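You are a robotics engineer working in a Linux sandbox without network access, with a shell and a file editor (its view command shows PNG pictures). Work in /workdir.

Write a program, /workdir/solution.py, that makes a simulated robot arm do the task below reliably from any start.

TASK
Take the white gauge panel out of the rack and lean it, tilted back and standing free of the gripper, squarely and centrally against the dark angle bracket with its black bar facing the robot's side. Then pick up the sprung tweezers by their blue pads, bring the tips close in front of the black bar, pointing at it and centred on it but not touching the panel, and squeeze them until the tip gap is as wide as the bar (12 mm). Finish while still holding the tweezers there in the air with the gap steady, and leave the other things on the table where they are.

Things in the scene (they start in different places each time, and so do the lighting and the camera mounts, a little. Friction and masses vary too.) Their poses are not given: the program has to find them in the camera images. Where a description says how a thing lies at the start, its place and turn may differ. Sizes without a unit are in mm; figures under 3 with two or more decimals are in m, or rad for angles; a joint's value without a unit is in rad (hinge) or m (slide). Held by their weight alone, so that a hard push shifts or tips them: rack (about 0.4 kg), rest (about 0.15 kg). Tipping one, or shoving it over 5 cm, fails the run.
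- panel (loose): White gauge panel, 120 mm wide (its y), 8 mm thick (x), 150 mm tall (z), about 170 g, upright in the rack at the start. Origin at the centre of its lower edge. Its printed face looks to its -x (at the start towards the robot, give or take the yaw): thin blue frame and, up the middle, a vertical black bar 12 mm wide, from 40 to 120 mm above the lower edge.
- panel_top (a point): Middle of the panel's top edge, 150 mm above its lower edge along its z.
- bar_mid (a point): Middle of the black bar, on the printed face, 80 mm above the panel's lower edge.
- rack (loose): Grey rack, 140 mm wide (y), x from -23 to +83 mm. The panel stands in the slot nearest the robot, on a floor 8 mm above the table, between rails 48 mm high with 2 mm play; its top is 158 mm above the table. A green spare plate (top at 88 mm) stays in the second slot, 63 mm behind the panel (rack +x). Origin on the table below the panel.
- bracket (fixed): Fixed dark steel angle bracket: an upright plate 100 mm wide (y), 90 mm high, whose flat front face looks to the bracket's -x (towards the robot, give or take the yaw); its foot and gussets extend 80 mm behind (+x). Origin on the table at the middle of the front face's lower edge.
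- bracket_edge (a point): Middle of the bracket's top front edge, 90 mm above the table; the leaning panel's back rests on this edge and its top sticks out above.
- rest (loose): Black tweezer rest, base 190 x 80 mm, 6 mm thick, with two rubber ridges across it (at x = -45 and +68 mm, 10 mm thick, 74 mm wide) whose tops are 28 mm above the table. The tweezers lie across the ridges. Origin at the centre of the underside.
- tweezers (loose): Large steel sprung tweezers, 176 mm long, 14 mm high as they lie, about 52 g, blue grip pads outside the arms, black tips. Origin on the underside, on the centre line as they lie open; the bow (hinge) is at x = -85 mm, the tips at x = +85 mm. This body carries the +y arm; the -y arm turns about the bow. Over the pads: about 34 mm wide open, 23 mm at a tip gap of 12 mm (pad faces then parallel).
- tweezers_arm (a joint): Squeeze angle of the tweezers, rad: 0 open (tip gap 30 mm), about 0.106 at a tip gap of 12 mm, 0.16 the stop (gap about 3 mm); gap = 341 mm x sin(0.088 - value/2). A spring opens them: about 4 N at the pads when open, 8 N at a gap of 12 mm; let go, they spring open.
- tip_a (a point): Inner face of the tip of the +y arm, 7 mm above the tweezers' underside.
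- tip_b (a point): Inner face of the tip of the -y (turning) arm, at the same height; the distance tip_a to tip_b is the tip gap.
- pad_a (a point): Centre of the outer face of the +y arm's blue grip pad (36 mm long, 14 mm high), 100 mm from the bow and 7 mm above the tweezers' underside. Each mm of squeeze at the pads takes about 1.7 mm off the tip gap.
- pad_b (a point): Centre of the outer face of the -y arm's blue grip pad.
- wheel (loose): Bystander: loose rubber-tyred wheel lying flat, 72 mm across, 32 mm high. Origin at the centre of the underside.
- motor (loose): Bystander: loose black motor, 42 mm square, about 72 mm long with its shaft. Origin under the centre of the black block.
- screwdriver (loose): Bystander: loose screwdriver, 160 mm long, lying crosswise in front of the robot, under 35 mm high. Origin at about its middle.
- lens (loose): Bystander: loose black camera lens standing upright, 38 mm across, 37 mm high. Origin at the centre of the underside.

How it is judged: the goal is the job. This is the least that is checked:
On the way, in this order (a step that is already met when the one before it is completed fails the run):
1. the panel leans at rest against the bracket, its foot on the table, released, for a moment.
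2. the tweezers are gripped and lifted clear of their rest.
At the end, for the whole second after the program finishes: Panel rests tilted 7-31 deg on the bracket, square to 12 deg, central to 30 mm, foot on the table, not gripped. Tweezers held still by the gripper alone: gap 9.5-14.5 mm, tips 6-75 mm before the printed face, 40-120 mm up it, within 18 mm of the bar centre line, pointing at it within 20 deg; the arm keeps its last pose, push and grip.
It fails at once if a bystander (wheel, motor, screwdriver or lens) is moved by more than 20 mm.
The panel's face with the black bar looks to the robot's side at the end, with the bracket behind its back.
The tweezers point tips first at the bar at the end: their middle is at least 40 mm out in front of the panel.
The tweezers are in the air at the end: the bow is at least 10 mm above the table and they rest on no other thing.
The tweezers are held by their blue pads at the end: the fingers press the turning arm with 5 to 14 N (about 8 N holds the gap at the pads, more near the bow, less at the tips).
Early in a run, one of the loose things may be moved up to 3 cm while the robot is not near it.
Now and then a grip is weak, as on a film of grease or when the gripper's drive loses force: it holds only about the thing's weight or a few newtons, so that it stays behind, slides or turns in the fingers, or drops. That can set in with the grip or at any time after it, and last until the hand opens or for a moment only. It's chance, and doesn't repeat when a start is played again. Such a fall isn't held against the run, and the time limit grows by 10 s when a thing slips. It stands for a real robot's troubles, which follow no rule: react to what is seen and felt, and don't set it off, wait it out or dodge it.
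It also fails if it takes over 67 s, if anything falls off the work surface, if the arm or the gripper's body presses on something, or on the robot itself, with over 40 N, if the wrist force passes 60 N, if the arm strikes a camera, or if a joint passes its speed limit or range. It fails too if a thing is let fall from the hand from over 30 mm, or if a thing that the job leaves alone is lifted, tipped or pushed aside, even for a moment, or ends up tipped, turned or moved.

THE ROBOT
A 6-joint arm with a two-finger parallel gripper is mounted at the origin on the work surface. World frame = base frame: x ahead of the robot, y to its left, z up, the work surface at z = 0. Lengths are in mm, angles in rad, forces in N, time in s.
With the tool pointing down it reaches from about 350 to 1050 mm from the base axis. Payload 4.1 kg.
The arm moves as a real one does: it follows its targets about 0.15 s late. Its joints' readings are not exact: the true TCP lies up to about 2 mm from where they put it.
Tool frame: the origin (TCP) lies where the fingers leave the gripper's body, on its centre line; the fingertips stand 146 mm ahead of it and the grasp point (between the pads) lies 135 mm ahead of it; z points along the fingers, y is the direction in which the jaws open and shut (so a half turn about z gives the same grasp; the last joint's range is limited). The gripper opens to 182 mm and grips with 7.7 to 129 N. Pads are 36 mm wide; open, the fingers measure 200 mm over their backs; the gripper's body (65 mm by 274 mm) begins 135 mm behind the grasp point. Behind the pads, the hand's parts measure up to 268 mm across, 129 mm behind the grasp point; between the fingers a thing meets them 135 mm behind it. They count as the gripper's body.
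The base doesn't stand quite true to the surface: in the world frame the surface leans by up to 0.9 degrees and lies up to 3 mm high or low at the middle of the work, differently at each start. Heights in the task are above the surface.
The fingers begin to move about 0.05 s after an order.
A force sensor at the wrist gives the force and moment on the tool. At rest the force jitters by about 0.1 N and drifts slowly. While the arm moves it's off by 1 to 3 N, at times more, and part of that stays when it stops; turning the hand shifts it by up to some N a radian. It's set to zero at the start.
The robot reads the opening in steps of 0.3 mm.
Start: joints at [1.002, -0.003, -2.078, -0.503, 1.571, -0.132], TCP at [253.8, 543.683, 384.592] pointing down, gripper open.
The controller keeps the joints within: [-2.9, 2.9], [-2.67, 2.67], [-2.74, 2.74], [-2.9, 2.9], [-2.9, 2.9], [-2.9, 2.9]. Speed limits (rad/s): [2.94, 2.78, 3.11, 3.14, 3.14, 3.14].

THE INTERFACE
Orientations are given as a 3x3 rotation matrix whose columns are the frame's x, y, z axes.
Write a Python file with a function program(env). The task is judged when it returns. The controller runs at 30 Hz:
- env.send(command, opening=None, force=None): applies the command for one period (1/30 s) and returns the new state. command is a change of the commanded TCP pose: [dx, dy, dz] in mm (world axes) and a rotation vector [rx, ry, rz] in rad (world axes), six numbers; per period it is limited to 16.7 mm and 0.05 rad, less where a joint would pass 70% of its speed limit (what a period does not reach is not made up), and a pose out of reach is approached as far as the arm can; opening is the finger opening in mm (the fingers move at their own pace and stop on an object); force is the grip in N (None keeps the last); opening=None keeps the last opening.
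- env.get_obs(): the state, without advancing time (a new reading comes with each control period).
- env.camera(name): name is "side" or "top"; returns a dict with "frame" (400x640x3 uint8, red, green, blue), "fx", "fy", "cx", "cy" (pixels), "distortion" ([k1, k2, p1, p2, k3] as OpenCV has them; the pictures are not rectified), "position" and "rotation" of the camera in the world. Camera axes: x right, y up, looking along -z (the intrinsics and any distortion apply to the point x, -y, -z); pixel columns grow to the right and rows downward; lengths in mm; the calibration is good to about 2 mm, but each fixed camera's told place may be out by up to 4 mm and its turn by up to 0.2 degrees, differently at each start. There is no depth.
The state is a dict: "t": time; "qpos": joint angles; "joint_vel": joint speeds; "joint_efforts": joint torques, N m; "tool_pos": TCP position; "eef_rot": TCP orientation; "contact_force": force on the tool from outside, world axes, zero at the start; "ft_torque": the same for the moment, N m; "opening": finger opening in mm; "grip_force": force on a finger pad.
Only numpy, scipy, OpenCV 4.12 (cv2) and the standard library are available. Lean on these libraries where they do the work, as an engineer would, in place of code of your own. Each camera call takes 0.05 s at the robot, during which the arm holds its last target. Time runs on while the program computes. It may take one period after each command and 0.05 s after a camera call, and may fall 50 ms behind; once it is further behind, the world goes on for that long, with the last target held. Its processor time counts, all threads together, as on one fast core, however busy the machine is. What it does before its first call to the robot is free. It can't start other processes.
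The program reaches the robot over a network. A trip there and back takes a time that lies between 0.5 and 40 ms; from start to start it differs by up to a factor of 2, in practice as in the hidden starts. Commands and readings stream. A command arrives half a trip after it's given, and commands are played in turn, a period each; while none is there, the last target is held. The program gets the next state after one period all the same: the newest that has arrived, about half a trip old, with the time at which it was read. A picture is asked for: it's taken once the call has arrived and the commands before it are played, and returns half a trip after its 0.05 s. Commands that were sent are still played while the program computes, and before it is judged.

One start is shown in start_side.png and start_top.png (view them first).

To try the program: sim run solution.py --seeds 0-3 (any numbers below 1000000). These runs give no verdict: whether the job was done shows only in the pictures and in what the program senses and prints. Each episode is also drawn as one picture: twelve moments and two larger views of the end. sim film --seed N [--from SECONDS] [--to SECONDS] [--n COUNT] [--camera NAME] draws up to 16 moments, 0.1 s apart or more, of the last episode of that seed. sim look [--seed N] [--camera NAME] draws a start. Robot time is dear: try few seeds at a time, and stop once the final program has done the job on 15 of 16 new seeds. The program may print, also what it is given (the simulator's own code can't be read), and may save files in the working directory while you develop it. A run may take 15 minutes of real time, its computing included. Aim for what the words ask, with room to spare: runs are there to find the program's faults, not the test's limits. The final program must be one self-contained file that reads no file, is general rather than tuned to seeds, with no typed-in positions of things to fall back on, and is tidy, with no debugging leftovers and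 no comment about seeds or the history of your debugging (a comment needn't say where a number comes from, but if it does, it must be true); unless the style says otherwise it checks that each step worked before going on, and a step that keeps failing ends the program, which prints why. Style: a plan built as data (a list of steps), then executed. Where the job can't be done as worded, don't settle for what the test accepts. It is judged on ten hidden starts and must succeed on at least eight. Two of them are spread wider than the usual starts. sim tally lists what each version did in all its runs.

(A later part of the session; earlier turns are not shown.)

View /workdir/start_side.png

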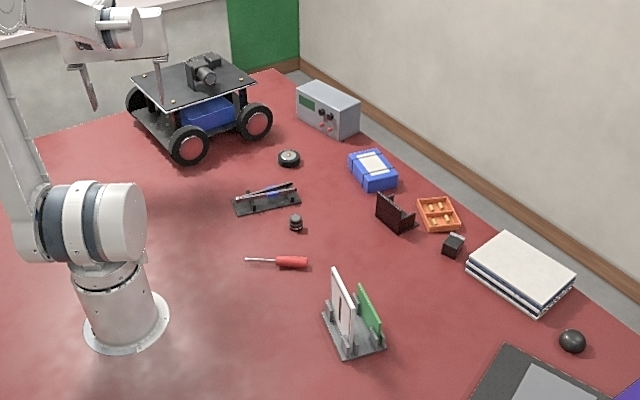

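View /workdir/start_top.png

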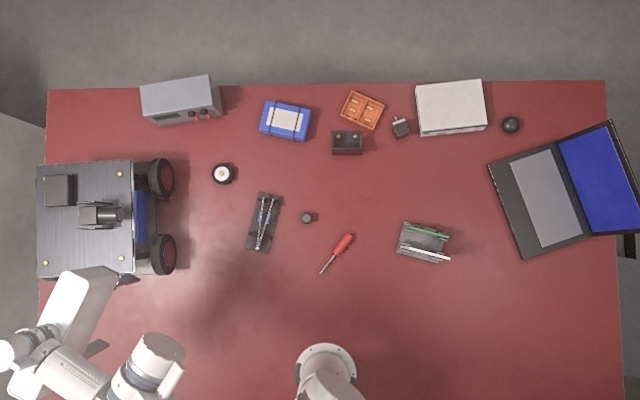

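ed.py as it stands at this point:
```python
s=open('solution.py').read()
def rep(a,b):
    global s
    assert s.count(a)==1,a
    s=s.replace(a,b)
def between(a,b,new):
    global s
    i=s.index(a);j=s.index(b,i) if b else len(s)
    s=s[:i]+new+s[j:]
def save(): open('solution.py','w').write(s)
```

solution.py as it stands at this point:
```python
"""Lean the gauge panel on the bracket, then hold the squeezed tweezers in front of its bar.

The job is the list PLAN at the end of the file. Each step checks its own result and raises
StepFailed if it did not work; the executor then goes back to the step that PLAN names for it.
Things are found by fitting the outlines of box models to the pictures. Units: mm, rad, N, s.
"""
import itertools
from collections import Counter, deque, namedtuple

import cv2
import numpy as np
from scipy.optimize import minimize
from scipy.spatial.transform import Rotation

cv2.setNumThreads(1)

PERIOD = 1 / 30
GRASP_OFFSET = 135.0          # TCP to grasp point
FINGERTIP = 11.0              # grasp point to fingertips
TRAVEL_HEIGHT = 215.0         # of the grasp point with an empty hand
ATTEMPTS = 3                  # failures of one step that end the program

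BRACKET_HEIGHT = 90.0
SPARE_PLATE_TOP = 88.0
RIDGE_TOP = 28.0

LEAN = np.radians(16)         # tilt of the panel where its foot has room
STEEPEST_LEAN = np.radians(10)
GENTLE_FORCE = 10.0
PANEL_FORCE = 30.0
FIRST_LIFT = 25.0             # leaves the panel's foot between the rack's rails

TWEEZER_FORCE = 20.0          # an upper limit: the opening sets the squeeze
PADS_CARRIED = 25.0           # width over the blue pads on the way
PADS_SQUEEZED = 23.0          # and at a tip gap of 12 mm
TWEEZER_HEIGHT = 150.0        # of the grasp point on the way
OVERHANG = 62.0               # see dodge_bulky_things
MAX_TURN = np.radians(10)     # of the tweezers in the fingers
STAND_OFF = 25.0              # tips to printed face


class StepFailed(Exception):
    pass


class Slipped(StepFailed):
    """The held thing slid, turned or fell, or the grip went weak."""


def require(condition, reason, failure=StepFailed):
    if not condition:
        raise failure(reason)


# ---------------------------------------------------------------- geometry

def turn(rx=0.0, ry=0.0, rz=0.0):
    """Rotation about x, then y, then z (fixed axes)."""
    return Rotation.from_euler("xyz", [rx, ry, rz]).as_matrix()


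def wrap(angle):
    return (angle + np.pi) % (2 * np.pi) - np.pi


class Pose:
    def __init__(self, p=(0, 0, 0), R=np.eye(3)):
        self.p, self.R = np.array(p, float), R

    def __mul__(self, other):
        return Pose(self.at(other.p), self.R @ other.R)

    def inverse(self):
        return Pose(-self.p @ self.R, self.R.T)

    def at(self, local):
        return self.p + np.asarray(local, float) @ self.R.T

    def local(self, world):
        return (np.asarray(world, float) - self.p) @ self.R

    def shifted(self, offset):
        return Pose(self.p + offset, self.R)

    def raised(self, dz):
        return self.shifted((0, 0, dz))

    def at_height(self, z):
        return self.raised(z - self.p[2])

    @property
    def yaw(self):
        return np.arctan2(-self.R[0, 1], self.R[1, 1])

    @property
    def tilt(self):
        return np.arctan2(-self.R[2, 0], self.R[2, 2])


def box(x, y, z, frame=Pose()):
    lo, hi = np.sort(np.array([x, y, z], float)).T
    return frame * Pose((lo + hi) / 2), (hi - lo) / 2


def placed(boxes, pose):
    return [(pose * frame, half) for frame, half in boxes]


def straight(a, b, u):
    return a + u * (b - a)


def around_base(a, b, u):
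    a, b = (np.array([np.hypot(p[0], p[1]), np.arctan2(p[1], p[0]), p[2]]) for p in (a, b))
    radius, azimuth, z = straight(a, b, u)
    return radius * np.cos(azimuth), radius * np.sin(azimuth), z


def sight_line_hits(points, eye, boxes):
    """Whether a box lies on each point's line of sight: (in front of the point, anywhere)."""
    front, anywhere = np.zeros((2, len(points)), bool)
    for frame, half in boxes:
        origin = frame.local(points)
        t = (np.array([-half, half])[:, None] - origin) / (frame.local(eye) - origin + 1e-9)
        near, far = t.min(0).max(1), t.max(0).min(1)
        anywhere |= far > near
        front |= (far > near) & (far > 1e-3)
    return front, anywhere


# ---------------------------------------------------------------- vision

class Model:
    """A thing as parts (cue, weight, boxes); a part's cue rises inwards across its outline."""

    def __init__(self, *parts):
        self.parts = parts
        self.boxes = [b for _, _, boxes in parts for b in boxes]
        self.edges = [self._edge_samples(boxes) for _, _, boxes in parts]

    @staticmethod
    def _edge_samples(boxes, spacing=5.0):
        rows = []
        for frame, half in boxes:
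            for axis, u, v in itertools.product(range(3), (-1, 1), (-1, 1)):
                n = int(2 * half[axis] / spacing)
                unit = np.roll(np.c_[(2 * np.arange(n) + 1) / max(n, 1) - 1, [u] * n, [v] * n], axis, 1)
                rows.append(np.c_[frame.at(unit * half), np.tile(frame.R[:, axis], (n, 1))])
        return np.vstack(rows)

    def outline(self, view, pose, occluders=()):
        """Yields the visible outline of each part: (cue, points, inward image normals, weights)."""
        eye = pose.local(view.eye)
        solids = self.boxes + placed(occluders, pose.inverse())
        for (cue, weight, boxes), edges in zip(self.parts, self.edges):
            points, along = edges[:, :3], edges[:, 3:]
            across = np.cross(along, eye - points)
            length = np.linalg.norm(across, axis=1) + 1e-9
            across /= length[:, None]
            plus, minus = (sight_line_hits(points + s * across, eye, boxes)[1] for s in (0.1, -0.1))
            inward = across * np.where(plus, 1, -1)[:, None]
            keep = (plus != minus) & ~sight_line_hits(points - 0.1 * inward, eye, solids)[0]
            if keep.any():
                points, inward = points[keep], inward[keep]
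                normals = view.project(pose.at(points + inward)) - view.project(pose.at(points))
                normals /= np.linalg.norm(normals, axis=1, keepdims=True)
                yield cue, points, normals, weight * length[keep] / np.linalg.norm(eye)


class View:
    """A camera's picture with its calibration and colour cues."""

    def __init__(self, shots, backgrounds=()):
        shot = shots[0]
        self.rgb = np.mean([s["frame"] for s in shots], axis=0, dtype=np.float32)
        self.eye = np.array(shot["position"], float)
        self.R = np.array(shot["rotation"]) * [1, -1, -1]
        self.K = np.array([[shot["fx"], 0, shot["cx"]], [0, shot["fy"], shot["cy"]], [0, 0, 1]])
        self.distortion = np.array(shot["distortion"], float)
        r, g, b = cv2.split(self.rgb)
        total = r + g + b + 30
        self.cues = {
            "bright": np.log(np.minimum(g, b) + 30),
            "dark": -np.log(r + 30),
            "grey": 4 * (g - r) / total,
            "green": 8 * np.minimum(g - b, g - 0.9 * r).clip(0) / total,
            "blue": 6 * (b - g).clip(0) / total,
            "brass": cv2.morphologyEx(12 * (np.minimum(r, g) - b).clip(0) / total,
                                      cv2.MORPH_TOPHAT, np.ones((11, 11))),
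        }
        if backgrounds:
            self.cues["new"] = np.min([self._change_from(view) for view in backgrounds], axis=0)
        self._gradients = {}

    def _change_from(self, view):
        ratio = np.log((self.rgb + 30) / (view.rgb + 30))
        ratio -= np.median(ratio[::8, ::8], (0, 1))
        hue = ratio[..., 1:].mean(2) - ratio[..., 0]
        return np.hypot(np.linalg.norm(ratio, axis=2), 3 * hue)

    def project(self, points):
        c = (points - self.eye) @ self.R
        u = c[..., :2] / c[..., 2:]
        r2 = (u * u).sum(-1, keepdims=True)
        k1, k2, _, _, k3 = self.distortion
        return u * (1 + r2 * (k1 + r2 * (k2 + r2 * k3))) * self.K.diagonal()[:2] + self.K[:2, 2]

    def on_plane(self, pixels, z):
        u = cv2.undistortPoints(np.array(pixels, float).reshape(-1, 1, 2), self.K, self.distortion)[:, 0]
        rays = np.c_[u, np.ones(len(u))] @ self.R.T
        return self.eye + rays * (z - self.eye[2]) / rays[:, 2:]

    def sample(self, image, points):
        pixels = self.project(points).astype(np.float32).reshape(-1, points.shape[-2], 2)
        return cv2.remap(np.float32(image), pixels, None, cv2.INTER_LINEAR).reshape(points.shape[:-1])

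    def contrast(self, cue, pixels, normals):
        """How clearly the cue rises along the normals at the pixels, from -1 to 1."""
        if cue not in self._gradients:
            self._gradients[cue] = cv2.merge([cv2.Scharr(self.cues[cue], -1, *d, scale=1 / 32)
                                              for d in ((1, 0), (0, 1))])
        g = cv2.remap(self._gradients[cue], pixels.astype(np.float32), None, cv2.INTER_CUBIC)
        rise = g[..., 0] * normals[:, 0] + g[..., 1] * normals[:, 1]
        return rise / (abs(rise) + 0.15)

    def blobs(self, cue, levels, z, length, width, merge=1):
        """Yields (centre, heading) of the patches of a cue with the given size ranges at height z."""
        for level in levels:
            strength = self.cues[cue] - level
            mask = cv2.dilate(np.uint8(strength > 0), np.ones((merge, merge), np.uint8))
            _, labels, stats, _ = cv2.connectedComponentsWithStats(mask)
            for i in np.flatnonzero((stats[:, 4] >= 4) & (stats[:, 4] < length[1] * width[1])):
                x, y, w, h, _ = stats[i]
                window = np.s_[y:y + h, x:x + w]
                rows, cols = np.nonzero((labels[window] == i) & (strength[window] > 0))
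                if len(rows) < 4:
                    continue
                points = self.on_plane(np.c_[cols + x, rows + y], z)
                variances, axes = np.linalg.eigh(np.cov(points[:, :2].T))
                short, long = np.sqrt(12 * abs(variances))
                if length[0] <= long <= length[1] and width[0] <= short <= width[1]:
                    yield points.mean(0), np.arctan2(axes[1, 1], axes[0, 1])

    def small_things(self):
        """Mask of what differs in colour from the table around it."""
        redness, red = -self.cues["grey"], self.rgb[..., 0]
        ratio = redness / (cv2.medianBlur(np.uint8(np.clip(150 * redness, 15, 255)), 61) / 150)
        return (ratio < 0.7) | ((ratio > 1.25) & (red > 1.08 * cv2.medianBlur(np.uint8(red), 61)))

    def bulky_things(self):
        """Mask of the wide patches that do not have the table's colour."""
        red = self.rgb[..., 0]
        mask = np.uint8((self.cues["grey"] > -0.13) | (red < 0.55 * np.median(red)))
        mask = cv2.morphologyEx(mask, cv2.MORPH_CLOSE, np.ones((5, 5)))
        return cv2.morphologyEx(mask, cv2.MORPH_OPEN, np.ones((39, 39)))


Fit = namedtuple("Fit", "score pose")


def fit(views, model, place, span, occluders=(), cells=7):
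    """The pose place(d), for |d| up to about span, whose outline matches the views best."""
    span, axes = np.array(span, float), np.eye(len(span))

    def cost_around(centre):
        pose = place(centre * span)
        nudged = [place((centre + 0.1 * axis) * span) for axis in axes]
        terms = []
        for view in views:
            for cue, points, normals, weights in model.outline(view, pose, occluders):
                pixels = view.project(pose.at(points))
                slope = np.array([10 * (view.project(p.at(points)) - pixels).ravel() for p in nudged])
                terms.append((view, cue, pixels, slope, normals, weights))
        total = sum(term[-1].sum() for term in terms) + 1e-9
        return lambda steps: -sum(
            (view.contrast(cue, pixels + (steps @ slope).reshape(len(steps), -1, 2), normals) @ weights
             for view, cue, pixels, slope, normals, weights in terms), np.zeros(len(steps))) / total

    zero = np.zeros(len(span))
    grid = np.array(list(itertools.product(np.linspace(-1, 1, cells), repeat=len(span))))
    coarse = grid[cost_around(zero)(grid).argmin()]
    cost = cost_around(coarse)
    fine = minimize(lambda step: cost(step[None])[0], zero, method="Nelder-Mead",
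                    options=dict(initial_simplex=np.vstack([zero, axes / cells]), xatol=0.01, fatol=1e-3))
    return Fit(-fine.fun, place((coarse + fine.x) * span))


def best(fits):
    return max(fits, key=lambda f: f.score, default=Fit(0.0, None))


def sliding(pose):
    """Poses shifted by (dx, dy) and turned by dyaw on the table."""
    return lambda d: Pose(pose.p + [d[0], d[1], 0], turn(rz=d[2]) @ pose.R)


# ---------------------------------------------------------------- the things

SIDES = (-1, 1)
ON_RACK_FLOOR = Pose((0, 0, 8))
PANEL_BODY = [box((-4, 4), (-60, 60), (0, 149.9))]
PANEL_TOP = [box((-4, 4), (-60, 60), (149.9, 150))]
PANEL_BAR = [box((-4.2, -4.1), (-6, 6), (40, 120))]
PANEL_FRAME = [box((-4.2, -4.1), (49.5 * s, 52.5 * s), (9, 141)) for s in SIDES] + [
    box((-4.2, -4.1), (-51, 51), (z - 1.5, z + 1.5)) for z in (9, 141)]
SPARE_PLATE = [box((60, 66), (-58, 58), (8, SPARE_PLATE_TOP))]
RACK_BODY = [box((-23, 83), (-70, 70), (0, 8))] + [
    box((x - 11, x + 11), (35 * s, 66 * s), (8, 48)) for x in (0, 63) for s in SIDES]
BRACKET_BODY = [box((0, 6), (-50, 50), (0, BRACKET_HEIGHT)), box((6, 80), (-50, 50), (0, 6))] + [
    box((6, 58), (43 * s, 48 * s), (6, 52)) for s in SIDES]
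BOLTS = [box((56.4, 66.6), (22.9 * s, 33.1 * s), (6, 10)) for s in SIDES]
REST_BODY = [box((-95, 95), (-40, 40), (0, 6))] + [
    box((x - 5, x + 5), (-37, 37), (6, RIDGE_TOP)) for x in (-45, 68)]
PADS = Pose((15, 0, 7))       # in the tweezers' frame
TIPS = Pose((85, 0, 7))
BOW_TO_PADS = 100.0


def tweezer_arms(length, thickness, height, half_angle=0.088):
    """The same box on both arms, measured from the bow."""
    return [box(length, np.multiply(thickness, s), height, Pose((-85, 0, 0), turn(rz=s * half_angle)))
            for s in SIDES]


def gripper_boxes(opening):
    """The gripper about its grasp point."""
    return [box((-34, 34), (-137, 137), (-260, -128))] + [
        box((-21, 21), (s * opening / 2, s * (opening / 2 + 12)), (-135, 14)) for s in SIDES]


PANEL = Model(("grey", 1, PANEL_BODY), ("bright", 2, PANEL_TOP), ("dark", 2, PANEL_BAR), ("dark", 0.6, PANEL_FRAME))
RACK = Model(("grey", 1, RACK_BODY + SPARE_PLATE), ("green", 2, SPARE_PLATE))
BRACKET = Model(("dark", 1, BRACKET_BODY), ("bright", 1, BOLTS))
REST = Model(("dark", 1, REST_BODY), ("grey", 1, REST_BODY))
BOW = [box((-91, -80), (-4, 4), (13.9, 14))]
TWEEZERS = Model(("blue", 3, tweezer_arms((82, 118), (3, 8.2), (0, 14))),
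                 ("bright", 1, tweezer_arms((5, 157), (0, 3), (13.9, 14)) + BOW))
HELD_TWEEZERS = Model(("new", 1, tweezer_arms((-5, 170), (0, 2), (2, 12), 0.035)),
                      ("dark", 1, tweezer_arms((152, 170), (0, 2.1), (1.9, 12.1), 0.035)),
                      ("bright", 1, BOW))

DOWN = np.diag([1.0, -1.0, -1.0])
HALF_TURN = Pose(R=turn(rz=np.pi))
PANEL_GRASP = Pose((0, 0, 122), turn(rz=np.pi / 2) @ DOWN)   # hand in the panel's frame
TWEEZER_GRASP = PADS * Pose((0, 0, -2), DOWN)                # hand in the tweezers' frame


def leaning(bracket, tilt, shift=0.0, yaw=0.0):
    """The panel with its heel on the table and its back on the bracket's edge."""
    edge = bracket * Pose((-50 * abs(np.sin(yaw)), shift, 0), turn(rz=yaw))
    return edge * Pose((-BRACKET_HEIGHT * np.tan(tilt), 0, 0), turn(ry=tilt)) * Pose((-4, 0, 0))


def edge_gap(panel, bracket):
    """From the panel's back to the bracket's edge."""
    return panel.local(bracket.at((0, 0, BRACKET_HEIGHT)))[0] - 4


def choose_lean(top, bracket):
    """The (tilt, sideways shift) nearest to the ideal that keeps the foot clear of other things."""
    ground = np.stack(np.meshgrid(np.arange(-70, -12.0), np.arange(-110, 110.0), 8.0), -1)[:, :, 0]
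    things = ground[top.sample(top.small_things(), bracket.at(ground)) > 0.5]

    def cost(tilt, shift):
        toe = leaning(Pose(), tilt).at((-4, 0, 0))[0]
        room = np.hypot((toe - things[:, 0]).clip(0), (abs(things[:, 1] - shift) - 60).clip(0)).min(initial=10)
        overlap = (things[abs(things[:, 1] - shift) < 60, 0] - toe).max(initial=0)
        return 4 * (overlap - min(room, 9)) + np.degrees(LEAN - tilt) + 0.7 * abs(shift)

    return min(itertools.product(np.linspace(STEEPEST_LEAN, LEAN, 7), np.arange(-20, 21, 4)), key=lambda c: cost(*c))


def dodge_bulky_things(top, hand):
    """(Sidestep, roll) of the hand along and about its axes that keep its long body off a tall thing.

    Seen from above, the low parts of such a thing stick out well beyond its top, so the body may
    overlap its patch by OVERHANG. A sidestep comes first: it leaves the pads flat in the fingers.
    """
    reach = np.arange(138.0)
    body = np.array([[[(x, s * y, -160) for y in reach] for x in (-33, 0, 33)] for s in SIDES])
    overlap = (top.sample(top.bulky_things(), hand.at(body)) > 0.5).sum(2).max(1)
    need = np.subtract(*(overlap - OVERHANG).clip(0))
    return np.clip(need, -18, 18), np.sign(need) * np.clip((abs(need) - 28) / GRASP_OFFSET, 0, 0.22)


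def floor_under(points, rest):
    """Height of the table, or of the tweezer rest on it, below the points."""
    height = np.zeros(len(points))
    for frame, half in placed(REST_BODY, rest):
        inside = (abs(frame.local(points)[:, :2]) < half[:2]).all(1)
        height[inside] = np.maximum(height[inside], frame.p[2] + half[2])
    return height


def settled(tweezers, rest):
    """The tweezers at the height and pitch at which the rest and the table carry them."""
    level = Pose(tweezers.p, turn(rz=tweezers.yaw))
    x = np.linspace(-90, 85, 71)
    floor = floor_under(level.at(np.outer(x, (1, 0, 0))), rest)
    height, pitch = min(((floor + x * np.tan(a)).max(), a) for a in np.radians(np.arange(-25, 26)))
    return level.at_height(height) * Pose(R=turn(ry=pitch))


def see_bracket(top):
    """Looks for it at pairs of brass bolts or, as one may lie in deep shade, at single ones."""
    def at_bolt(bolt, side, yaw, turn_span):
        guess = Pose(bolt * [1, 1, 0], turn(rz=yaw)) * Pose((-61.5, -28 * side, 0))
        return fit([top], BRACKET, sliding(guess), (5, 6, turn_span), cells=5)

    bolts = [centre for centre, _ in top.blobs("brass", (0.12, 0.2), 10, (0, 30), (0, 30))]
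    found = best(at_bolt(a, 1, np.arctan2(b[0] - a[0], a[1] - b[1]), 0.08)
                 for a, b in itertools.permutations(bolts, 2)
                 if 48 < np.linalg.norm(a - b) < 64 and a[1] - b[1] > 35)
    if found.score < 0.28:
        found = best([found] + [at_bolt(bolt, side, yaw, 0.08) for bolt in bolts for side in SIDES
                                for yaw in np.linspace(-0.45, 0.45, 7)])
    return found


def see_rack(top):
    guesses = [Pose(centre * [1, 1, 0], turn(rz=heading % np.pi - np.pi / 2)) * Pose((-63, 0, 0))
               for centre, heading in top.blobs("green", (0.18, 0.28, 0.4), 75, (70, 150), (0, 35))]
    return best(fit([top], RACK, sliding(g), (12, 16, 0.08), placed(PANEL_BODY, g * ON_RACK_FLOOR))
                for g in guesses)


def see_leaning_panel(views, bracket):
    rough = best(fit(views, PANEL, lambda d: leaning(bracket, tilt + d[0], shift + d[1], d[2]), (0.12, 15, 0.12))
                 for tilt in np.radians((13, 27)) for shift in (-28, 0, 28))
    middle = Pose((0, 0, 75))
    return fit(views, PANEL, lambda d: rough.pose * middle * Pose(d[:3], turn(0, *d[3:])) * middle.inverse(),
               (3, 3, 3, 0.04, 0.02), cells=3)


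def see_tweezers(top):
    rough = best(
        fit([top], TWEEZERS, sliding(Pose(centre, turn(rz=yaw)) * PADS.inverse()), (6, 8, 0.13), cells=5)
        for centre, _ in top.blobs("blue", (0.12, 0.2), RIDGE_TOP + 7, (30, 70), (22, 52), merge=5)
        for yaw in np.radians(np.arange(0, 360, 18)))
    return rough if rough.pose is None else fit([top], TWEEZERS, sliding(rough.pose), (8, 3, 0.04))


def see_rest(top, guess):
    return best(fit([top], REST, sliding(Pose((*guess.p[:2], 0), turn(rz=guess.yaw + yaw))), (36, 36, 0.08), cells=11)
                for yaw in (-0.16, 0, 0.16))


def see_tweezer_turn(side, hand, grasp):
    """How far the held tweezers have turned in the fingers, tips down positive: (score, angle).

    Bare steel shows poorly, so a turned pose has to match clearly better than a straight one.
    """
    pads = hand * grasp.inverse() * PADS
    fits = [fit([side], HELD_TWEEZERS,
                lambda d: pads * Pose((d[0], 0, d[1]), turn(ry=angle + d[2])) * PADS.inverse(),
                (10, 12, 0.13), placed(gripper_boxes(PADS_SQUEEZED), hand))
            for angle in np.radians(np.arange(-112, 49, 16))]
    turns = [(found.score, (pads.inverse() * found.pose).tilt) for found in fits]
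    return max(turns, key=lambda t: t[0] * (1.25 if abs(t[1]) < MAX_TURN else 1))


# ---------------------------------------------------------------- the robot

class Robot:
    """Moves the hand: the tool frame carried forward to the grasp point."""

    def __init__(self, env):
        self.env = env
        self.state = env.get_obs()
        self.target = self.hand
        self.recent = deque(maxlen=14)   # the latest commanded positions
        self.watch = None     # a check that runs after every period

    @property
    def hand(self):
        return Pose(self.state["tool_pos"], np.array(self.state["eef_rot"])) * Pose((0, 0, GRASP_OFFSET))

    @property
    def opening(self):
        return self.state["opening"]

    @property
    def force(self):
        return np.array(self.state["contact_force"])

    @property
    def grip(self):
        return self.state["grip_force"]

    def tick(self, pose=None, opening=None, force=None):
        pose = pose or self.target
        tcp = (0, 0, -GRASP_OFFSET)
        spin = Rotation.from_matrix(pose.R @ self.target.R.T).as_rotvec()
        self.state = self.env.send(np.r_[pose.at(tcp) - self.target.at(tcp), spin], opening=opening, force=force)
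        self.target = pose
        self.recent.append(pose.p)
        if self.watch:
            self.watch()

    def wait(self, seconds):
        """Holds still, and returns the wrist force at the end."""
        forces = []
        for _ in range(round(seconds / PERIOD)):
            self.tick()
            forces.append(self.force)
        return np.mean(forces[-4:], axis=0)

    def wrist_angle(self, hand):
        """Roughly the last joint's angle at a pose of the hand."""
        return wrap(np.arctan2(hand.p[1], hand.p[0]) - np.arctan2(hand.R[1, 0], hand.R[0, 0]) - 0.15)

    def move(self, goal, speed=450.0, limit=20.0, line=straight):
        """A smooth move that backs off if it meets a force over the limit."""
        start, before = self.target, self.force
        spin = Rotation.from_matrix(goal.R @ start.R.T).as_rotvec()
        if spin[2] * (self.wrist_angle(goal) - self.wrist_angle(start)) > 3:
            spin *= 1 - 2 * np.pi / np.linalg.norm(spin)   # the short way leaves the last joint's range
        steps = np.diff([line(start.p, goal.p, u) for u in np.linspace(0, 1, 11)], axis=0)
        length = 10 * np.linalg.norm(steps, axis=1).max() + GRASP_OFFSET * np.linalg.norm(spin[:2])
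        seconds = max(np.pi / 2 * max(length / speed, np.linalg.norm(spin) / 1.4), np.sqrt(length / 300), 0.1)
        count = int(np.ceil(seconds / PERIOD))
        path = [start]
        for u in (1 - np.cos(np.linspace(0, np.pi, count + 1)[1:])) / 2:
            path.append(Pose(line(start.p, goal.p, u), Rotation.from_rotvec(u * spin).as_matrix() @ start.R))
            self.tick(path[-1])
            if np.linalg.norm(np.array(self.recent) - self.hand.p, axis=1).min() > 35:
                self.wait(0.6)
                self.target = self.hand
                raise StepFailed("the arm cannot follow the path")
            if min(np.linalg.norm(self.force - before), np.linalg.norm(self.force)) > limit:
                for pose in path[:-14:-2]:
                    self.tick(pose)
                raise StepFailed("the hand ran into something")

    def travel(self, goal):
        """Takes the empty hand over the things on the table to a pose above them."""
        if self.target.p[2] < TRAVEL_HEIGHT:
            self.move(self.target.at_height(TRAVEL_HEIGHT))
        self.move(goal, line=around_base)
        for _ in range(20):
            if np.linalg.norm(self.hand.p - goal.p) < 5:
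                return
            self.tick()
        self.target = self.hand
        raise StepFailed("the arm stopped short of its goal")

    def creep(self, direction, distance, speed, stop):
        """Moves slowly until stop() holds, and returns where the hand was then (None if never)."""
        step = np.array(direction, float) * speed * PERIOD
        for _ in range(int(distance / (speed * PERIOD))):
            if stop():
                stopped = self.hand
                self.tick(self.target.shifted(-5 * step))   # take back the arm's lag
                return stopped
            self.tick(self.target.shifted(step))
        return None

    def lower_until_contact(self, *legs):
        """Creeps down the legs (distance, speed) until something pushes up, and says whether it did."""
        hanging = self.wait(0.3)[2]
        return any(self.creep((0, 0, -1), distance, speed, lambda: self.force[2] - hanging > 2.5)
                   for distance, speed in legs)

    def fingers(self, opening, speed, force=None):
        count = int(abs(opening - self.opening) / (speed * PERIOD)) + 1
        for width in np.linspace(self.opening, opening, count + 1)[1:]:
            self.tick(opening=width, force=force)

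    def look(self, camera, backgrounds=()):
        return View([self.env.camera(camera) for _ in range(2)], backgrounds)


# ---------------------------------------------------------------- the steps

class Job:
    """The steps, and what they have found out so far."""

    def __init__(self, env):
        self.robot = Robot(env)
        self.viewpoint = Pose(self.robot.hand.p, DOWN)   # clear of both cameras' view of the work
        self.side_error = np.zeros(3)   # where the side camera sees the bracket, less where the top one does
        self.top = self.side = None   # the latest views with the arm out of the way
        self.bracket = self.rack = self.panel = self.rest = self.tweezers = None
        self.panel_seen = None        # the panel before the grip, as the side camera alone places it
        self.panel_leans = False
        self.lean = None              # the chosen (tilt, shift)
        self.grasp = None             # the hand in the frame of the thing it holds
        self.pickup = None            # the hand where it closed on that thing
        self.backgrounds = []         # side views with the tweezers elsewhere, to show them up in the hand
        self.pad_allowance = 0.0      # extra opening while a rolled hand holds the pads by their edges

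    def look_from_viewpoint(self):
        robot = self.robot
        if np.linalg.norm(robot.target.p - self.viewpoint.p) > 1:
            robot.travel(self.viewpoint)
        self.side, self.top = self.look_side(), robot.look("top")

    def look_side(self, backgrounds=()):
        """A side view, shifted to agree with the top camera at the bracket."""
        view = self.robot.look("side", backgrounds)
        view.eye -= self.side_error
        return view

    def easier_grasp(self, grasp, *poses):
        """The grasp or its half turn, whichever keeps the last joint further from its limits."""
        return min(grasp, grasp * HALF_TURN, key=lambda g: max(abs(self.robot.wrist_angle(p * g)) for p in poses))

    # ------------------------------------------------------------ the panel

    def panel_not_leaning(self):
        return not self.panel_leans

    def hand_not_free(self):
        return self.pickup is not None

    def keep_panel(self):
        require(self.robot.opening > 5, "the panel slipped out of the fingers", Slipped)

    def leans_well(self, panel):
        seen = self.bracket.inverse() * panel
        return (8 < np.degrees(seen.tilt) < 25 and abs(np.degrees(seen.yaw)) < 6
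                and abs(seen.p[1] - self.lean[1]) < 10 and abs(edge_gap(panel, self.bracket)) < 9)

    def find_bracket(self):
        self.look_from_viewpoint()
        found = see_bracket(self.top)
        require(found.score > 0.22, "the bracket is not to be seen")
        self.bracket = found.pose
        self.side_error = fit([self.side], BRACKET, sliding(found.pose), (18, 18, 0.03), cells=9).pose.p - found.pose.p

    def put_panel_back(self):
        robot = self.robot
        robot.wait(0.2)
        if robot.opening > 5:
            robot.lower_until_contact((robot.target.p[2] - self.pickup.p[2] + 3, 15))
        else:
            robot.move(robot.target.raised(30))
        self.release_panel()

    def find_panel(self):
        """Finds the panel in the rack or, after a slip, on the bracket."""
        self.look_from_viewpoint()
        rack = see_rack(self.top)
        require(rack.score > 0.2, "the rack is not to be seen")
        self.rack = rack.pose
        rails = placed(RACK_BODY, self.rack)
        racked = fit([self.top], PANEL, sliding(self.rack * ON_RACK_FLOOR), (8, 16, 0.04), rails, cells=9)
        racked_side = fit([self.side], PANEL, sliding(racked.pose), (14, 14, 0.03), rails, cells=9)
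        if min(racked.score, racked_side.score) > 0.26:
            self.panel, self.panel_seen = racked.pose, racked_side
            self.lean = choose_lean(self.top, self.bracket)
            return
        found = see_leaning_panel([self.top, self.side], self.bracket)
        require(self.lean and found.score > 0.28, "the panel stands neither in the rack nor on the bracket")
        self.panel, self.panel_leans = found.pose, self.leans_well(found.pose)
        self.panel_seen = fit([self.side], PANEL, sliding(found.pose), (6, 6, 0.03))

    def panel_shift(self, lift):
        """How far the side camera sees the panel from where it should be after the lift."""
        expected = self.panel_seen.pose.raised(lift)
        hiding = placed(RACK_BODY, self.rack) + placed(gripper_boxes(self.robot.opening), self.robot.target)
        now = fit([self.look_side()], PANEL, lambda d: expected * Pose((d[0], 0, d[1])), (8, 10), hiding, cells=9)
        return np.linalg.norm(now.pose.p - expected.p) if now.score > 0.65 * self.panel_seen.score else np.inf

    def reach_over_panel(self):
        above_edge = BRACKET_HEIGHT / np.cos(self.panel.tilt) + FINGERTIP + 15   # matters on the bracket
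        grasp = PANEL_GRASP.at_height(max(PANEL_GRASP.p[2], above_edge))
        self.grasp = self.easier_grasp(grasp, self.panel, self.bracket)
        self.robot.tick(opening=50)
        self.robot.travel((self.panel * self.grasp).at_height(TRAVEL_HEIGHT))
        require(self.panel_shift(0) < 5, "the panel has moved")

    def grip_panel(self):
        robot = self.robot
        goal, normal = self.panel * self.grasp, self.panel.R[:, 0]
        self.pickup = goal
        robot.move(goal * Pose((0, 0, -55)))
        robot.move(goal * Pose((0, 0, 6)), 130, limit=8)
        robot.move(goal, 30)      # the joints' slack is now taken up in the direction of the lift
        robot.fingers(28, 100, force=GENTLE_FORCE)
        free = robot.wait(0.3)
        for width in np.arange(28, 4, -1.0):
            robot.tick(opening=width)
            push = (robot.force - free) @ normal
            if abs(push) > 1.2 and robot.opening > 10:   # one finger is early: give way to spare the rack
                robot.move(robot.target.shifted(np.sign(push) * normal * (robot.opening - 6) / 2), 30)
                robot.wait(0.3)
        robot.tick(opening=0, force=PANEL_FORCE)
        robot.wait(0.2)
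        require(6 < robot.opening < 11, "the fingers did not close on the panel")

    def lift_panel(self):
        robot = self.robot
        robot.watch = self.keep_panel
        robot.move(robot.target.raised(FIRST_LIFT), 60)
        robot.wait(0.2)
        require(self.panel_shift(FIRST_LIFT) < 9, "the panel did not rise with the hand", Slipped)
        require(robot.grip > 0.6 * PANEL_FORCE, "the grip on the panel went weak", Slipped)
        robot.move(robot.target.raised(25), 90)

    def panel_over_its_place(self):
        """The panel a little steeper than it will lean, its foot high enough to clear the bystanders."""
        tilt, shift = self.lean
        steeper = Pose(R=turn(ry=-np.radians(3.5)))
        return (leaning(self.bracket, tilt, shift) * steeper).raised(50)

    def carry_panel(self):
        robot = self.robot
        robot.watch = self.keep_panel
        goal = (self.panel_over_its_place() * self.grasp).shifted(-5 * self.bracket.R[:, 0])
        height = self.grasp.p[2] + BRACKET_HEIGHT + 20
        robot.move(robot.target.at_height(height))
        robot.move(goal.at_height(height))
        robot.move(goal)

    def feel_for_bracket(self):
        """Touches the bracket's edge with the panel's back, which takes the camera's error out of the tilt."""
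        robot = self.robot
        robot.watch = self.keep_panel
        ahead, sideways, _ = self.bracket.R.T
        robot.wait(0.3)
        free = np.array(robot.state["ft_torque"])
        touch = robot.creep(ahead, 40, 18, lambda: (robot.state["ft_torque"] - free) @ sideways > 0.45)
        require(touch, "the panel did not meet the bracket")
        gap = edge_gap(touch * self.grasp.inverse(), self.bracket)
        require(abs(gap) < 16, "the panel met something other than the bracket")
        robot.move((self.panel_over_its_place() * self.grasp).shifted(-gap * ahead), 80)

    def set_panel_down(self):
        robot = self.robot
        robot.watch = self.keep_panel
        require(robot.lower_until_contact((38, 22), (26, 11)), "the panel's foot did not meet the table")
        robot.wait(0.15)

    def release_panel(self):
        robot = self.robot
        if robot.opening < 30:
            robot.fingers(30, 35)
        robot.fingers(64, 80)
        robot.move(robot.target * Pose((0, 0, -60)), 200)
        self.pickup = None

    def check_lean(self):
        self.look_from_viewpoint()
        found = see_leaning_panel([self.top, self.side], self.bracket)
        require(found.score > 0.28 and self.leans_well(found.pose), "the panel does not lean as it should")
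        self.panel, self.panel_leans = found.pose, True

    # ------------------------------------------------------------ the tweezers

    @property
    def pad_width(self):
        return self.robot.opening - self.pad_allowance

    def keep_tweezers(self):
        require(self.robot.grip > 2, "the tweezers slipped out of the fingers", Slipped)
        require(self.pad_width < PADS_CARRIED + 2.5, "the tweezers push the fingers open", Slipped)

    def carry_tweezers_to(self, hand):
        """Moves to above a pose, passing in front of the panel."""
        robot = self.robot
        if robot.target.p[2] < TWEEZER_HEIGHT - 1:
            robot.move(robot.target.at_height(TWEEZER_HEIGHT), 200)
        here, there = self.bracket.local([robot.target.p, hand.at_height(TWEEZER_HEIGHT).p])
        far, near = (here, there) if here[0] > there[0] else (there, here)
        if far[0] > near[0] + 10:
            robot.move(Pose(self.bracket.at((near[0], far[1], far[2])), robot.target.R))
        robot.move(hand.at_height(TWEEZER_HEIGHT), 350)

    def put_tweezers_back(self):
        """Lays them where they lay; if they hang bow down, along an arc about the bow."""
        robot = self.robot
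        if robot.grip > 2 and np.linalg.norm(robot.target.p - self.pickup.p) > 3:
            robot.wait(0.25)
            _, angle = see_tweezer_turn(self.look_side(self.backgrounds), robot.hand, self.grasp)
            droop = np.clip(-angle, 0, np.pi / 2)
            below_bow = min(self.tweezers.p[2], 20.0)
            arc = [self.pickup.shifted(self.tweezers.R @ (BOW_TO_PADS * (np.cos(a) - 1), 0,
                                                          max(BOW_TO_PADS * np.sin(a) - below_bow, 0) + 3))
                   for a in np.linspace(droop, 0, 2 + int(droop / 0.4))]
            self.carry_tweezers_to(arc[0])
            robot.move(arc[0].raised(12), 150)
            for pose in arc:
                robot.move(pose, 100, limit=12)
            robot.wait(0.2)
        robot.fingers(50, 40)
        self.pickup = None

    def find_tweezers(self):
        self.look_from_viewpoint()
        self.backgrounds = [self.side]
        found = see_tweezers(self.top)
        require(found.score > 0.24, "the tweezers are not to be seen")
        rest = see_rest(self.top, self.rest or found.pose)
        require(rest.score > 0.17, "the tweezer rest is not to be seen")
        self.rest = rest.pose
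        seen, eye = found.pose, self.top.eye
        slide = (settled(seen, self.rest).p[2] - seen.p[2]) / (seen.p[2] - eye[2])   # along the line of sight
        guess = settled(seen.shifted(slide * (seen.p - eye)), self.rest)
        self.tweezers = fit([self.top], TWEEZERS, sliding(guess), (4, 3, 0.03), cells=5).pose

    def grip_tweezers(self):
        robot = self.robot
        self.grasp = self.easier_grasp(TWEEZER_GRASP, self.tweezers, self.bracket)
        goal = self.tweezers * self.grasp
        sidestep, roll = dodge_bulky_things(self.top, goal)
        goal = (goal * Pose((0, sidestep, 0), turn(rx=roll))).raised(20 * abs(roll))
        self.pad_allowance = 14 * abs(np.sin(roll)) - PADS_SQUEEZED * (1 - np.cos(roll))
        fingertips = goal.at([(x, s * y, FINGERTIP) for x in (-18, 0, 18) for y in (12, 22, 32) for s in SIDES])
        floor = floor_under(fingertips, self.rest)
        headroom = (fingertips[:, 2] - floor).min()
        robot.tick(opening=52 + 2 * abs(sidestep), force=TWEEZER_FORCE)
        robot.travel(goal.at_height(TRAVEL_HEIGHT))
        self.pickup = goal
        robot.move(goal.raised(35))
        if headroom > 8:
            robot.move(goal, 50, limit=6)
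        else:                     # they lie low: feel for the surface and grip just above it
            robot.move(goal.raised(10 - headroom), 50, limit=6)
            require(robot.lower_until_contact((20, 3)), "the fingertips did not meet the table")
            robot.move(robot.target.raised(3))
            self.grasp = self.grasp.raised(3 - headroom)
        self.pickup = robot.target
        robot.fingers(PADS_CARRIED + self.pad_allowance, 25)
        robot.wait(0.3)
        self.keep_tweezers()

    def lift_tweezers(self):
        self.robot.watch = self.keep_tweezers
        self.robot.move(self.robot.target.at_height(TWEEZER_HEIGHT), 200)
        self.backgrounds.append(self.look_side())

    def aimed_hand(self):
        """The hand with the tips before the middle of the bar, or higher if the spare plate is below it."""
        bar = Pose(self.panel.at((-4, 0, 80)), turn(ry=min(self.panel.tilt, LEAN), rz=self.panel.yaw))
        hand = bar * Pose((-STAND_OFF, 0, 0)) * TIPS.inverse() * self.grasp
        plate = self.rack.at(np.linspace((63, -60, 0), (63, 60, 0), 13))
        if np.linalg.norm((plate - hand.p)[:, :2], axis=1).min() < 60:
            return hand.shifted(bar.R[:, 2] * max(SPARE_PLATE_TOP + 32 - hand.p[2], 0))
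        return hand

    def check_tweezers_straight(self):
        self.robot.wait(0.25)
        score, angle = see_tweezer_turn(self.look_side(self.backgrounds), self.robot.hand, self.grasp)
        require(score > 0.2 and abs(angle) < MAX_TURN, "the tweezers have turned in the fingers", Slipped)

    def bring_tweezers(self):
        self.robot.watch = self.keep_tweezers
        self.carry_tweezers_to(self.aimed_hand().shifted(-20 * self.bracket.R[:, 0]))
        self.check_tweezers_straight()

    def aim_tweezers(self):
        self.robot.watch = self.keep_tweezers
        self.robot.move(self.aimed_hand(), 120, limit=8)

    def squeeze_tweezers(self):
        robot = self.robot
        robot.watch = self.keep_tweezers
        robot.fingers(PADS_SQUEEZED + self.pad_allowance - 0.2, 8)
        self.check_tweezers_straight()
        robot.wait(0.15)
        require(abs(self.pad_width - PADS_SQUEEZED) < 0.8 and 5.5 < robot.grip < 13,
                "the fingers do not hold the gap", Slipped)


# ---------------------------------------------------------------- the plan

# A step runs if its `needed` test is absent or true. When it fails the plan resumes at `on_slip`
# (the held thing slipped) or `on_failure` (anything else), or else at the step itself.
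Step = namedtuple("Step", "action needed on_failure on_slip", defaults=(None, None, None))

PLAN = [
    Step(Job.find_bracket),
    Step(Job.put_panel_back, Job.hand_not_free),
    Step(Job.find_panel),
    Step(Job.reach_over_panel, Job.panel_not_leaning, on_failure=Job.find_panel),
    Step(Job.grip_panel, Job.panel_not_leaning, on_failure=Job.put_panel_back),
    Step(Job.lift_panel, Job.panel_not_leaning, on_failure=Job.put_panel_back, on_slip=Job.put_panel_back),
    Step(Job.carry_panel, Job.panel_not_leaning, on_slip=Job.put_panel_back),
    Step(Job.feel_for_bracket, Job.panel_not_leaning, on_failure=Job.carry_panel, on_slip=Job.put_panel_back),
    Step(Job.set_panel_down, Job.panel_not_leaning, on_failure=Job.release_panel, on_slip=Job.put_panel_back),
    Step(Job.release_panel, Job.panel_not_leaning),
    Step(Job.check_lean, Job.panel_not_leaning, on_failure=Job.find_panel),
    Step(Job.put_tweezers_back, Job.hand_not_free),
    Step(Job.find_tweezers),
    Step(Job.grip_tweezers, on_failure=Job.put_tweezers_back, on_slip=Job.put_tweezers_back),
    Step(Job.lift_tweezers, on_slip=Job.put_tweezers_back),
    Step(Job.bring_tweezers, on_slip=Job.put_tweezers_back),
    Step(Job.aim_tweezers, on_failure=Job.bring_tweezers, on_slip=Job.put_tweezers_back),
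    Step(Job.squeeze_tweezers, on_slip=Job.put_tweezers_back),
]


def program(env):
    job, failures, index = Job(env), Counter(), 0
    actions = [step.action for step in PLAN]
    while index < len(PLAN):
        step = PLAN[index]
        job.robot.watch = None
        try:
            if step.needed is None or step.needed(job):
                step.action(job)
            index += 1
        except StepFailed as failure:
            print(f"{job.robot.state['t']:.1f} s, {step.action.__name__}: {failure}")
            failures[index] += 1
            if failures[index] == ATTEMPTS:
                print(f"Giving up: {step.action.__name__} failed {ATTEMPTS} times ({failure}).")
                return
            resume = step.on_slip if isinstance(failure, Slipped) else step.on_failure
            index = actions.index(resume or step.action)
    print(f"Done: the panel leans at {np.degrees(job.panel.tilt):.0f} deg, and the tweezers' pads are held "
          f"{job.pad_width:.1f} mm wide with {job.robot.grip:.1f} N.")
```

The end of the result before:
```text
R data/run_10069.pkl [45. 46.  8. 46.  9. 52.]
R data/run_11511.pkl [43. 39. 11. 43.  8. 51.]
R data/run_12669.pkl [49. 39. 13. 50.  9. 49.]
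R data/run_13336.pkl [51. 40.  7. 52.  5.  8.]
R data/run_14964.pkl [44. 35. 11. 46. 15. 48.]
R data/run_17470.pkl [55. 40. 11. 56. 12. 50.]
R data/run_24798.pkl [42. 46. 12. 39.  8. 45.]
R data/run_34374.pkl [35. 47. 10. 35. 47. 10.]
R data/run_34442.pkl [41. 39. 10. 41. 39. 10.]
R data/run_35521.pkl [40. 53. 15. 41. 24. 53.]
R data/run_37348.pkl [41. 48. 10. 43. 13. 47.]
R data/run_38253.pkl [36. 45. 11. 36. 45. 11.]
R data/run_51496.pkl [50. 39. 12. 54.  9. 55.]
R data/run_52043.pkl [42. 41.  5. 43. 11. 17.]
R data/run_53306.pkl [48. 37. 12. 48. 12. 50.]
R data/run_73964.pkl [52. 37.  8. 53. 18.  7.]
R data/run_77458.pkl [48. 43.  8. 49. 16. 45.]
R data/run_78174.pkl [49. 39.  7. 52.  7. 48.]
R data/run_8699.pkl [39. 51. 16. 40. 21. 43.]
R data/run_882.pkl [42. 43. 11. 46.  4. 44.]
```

```bash
cd /workdir; python3 - <<'E'
from ed import rep,between,save
rep('''        if min(racked.score, racked_side.score) > 0.26:
''','''        found = see_leaning_panel([self.top, self.side], self.bracket)
        if min(racked.score, racked_side.score) > max(found.score, 0.26):
''')
rep('''            return
        found = see_leaning_panel([self.top, self.side], self.bracket)
''','''            return
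''')
save()
E
cat solution.py dbg.py rec.py > dev.py; sim run dev.py --seeds 110-114 | grep -v -e printed -e drawn | sed 's/(forces.*limit)//'
```

```text
seed 110: ran (32.19 s, 1.18 s of it while the program computed)
  peaks : {'wrist_N': 11.96, 'joint_speed': 0.31}
    lean 0.12 tilt 2.4 yaw 3.3 y 20.5
    choose_lean (16, 0)
    lean 0.50 tilt 16.4 yaw 0.0 y 0.6
    dodge_bulky_things [0. 0.]
    see_tweezer_turn 0.41 -1.3
    see_tweezer_turn 0.44 -0.8
    Done: the panel leans at 16 deg, and the tweezers' pads are held 23.0 mm wide with 8.3 N.
    log 53306
seed 111: ran (33.97 s, 1.11 s of it while the program computed)
  peaks : {'wrist_N': 9.67, 'joint_speed': 0.34}
    lean 0.10 tilt -0.4 yaw -0.1 y -33.3
    choose_lean (16, 0)
    lean 0.44 tilt 14.6 yaw 1.1 y 1.8
    dodge_bulky_things [0. 0.]
    see_tweezer_turn 0.52 0.9
    see_tweezer_turn 0.44 -4.5
    Done: the panel leans at 15 deg, and the tweezers' pads are held 23.0 mm wide with 7.8 N.
    log 34374
seed 112: ran (33.92 s, 1.05 s of it while the program computed)
  peaks : {'wrist_N': 11.9, 'joint_speed': 0.26}
    lean 0.00 tilt -1.5 yaw -2.2 y 41.4
    choose_lean (16, 0)
    lean 0.57 tilt 14.9 yaw 1.6 y -1.6
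    dodge_bulky_things [0. 0.]
    see_tweezer_turn 0.51 0.1
    see_tweezer_turn 0.54 0.4
    Done: the panel leans at 15 deg, and the tweezers' pads are held 23.0 mm wide with 7.9 N.
    log 51496
seed 113: ran (33.78 s, 1.18 s of it while the program computed)
  peaks : {'wrist_N': 9.01, 'joint_speed': 0.36}
    lean 0.09 tilt -1.6 yaw 0.3 y -19.9
    choose_lean (16, 0)
    lean 0.45 tilt 15.1 yaw 0.8 y 2.5
    dodge_bulky_things [0. 0.]
    see_tweezer_turn 0.49 -0.2
    see_tweezer_turn 0.46 0.8
    Done: the panel leans at 15 deg, and the tweezers' pads are held 23.0 mm wide with 7.8 N.
    log 34559
seed 114: ran (34.65 s, 1.27 s of it while the program computed)
  peaks : {'wrist_N': 10.42, 'joint_speed': 0.36}
    lean 0.09 tilt 13.4 yaw -2.3 y 18.8
    choose_lean (16, 0)
    lean 0.49 tilt 15.6 yaw 1.4 y -1.2
    dodge_bulky_things [0. 0.]
    see_tweezer_turn 0.60 0.2
    see_tweezer_turn 0.52 -0.5
    Done: the panel leans at 16 deg, and the tweezers' pads are held 23.0 mm wide with 8.0 N.
    log 4833
5 run
```

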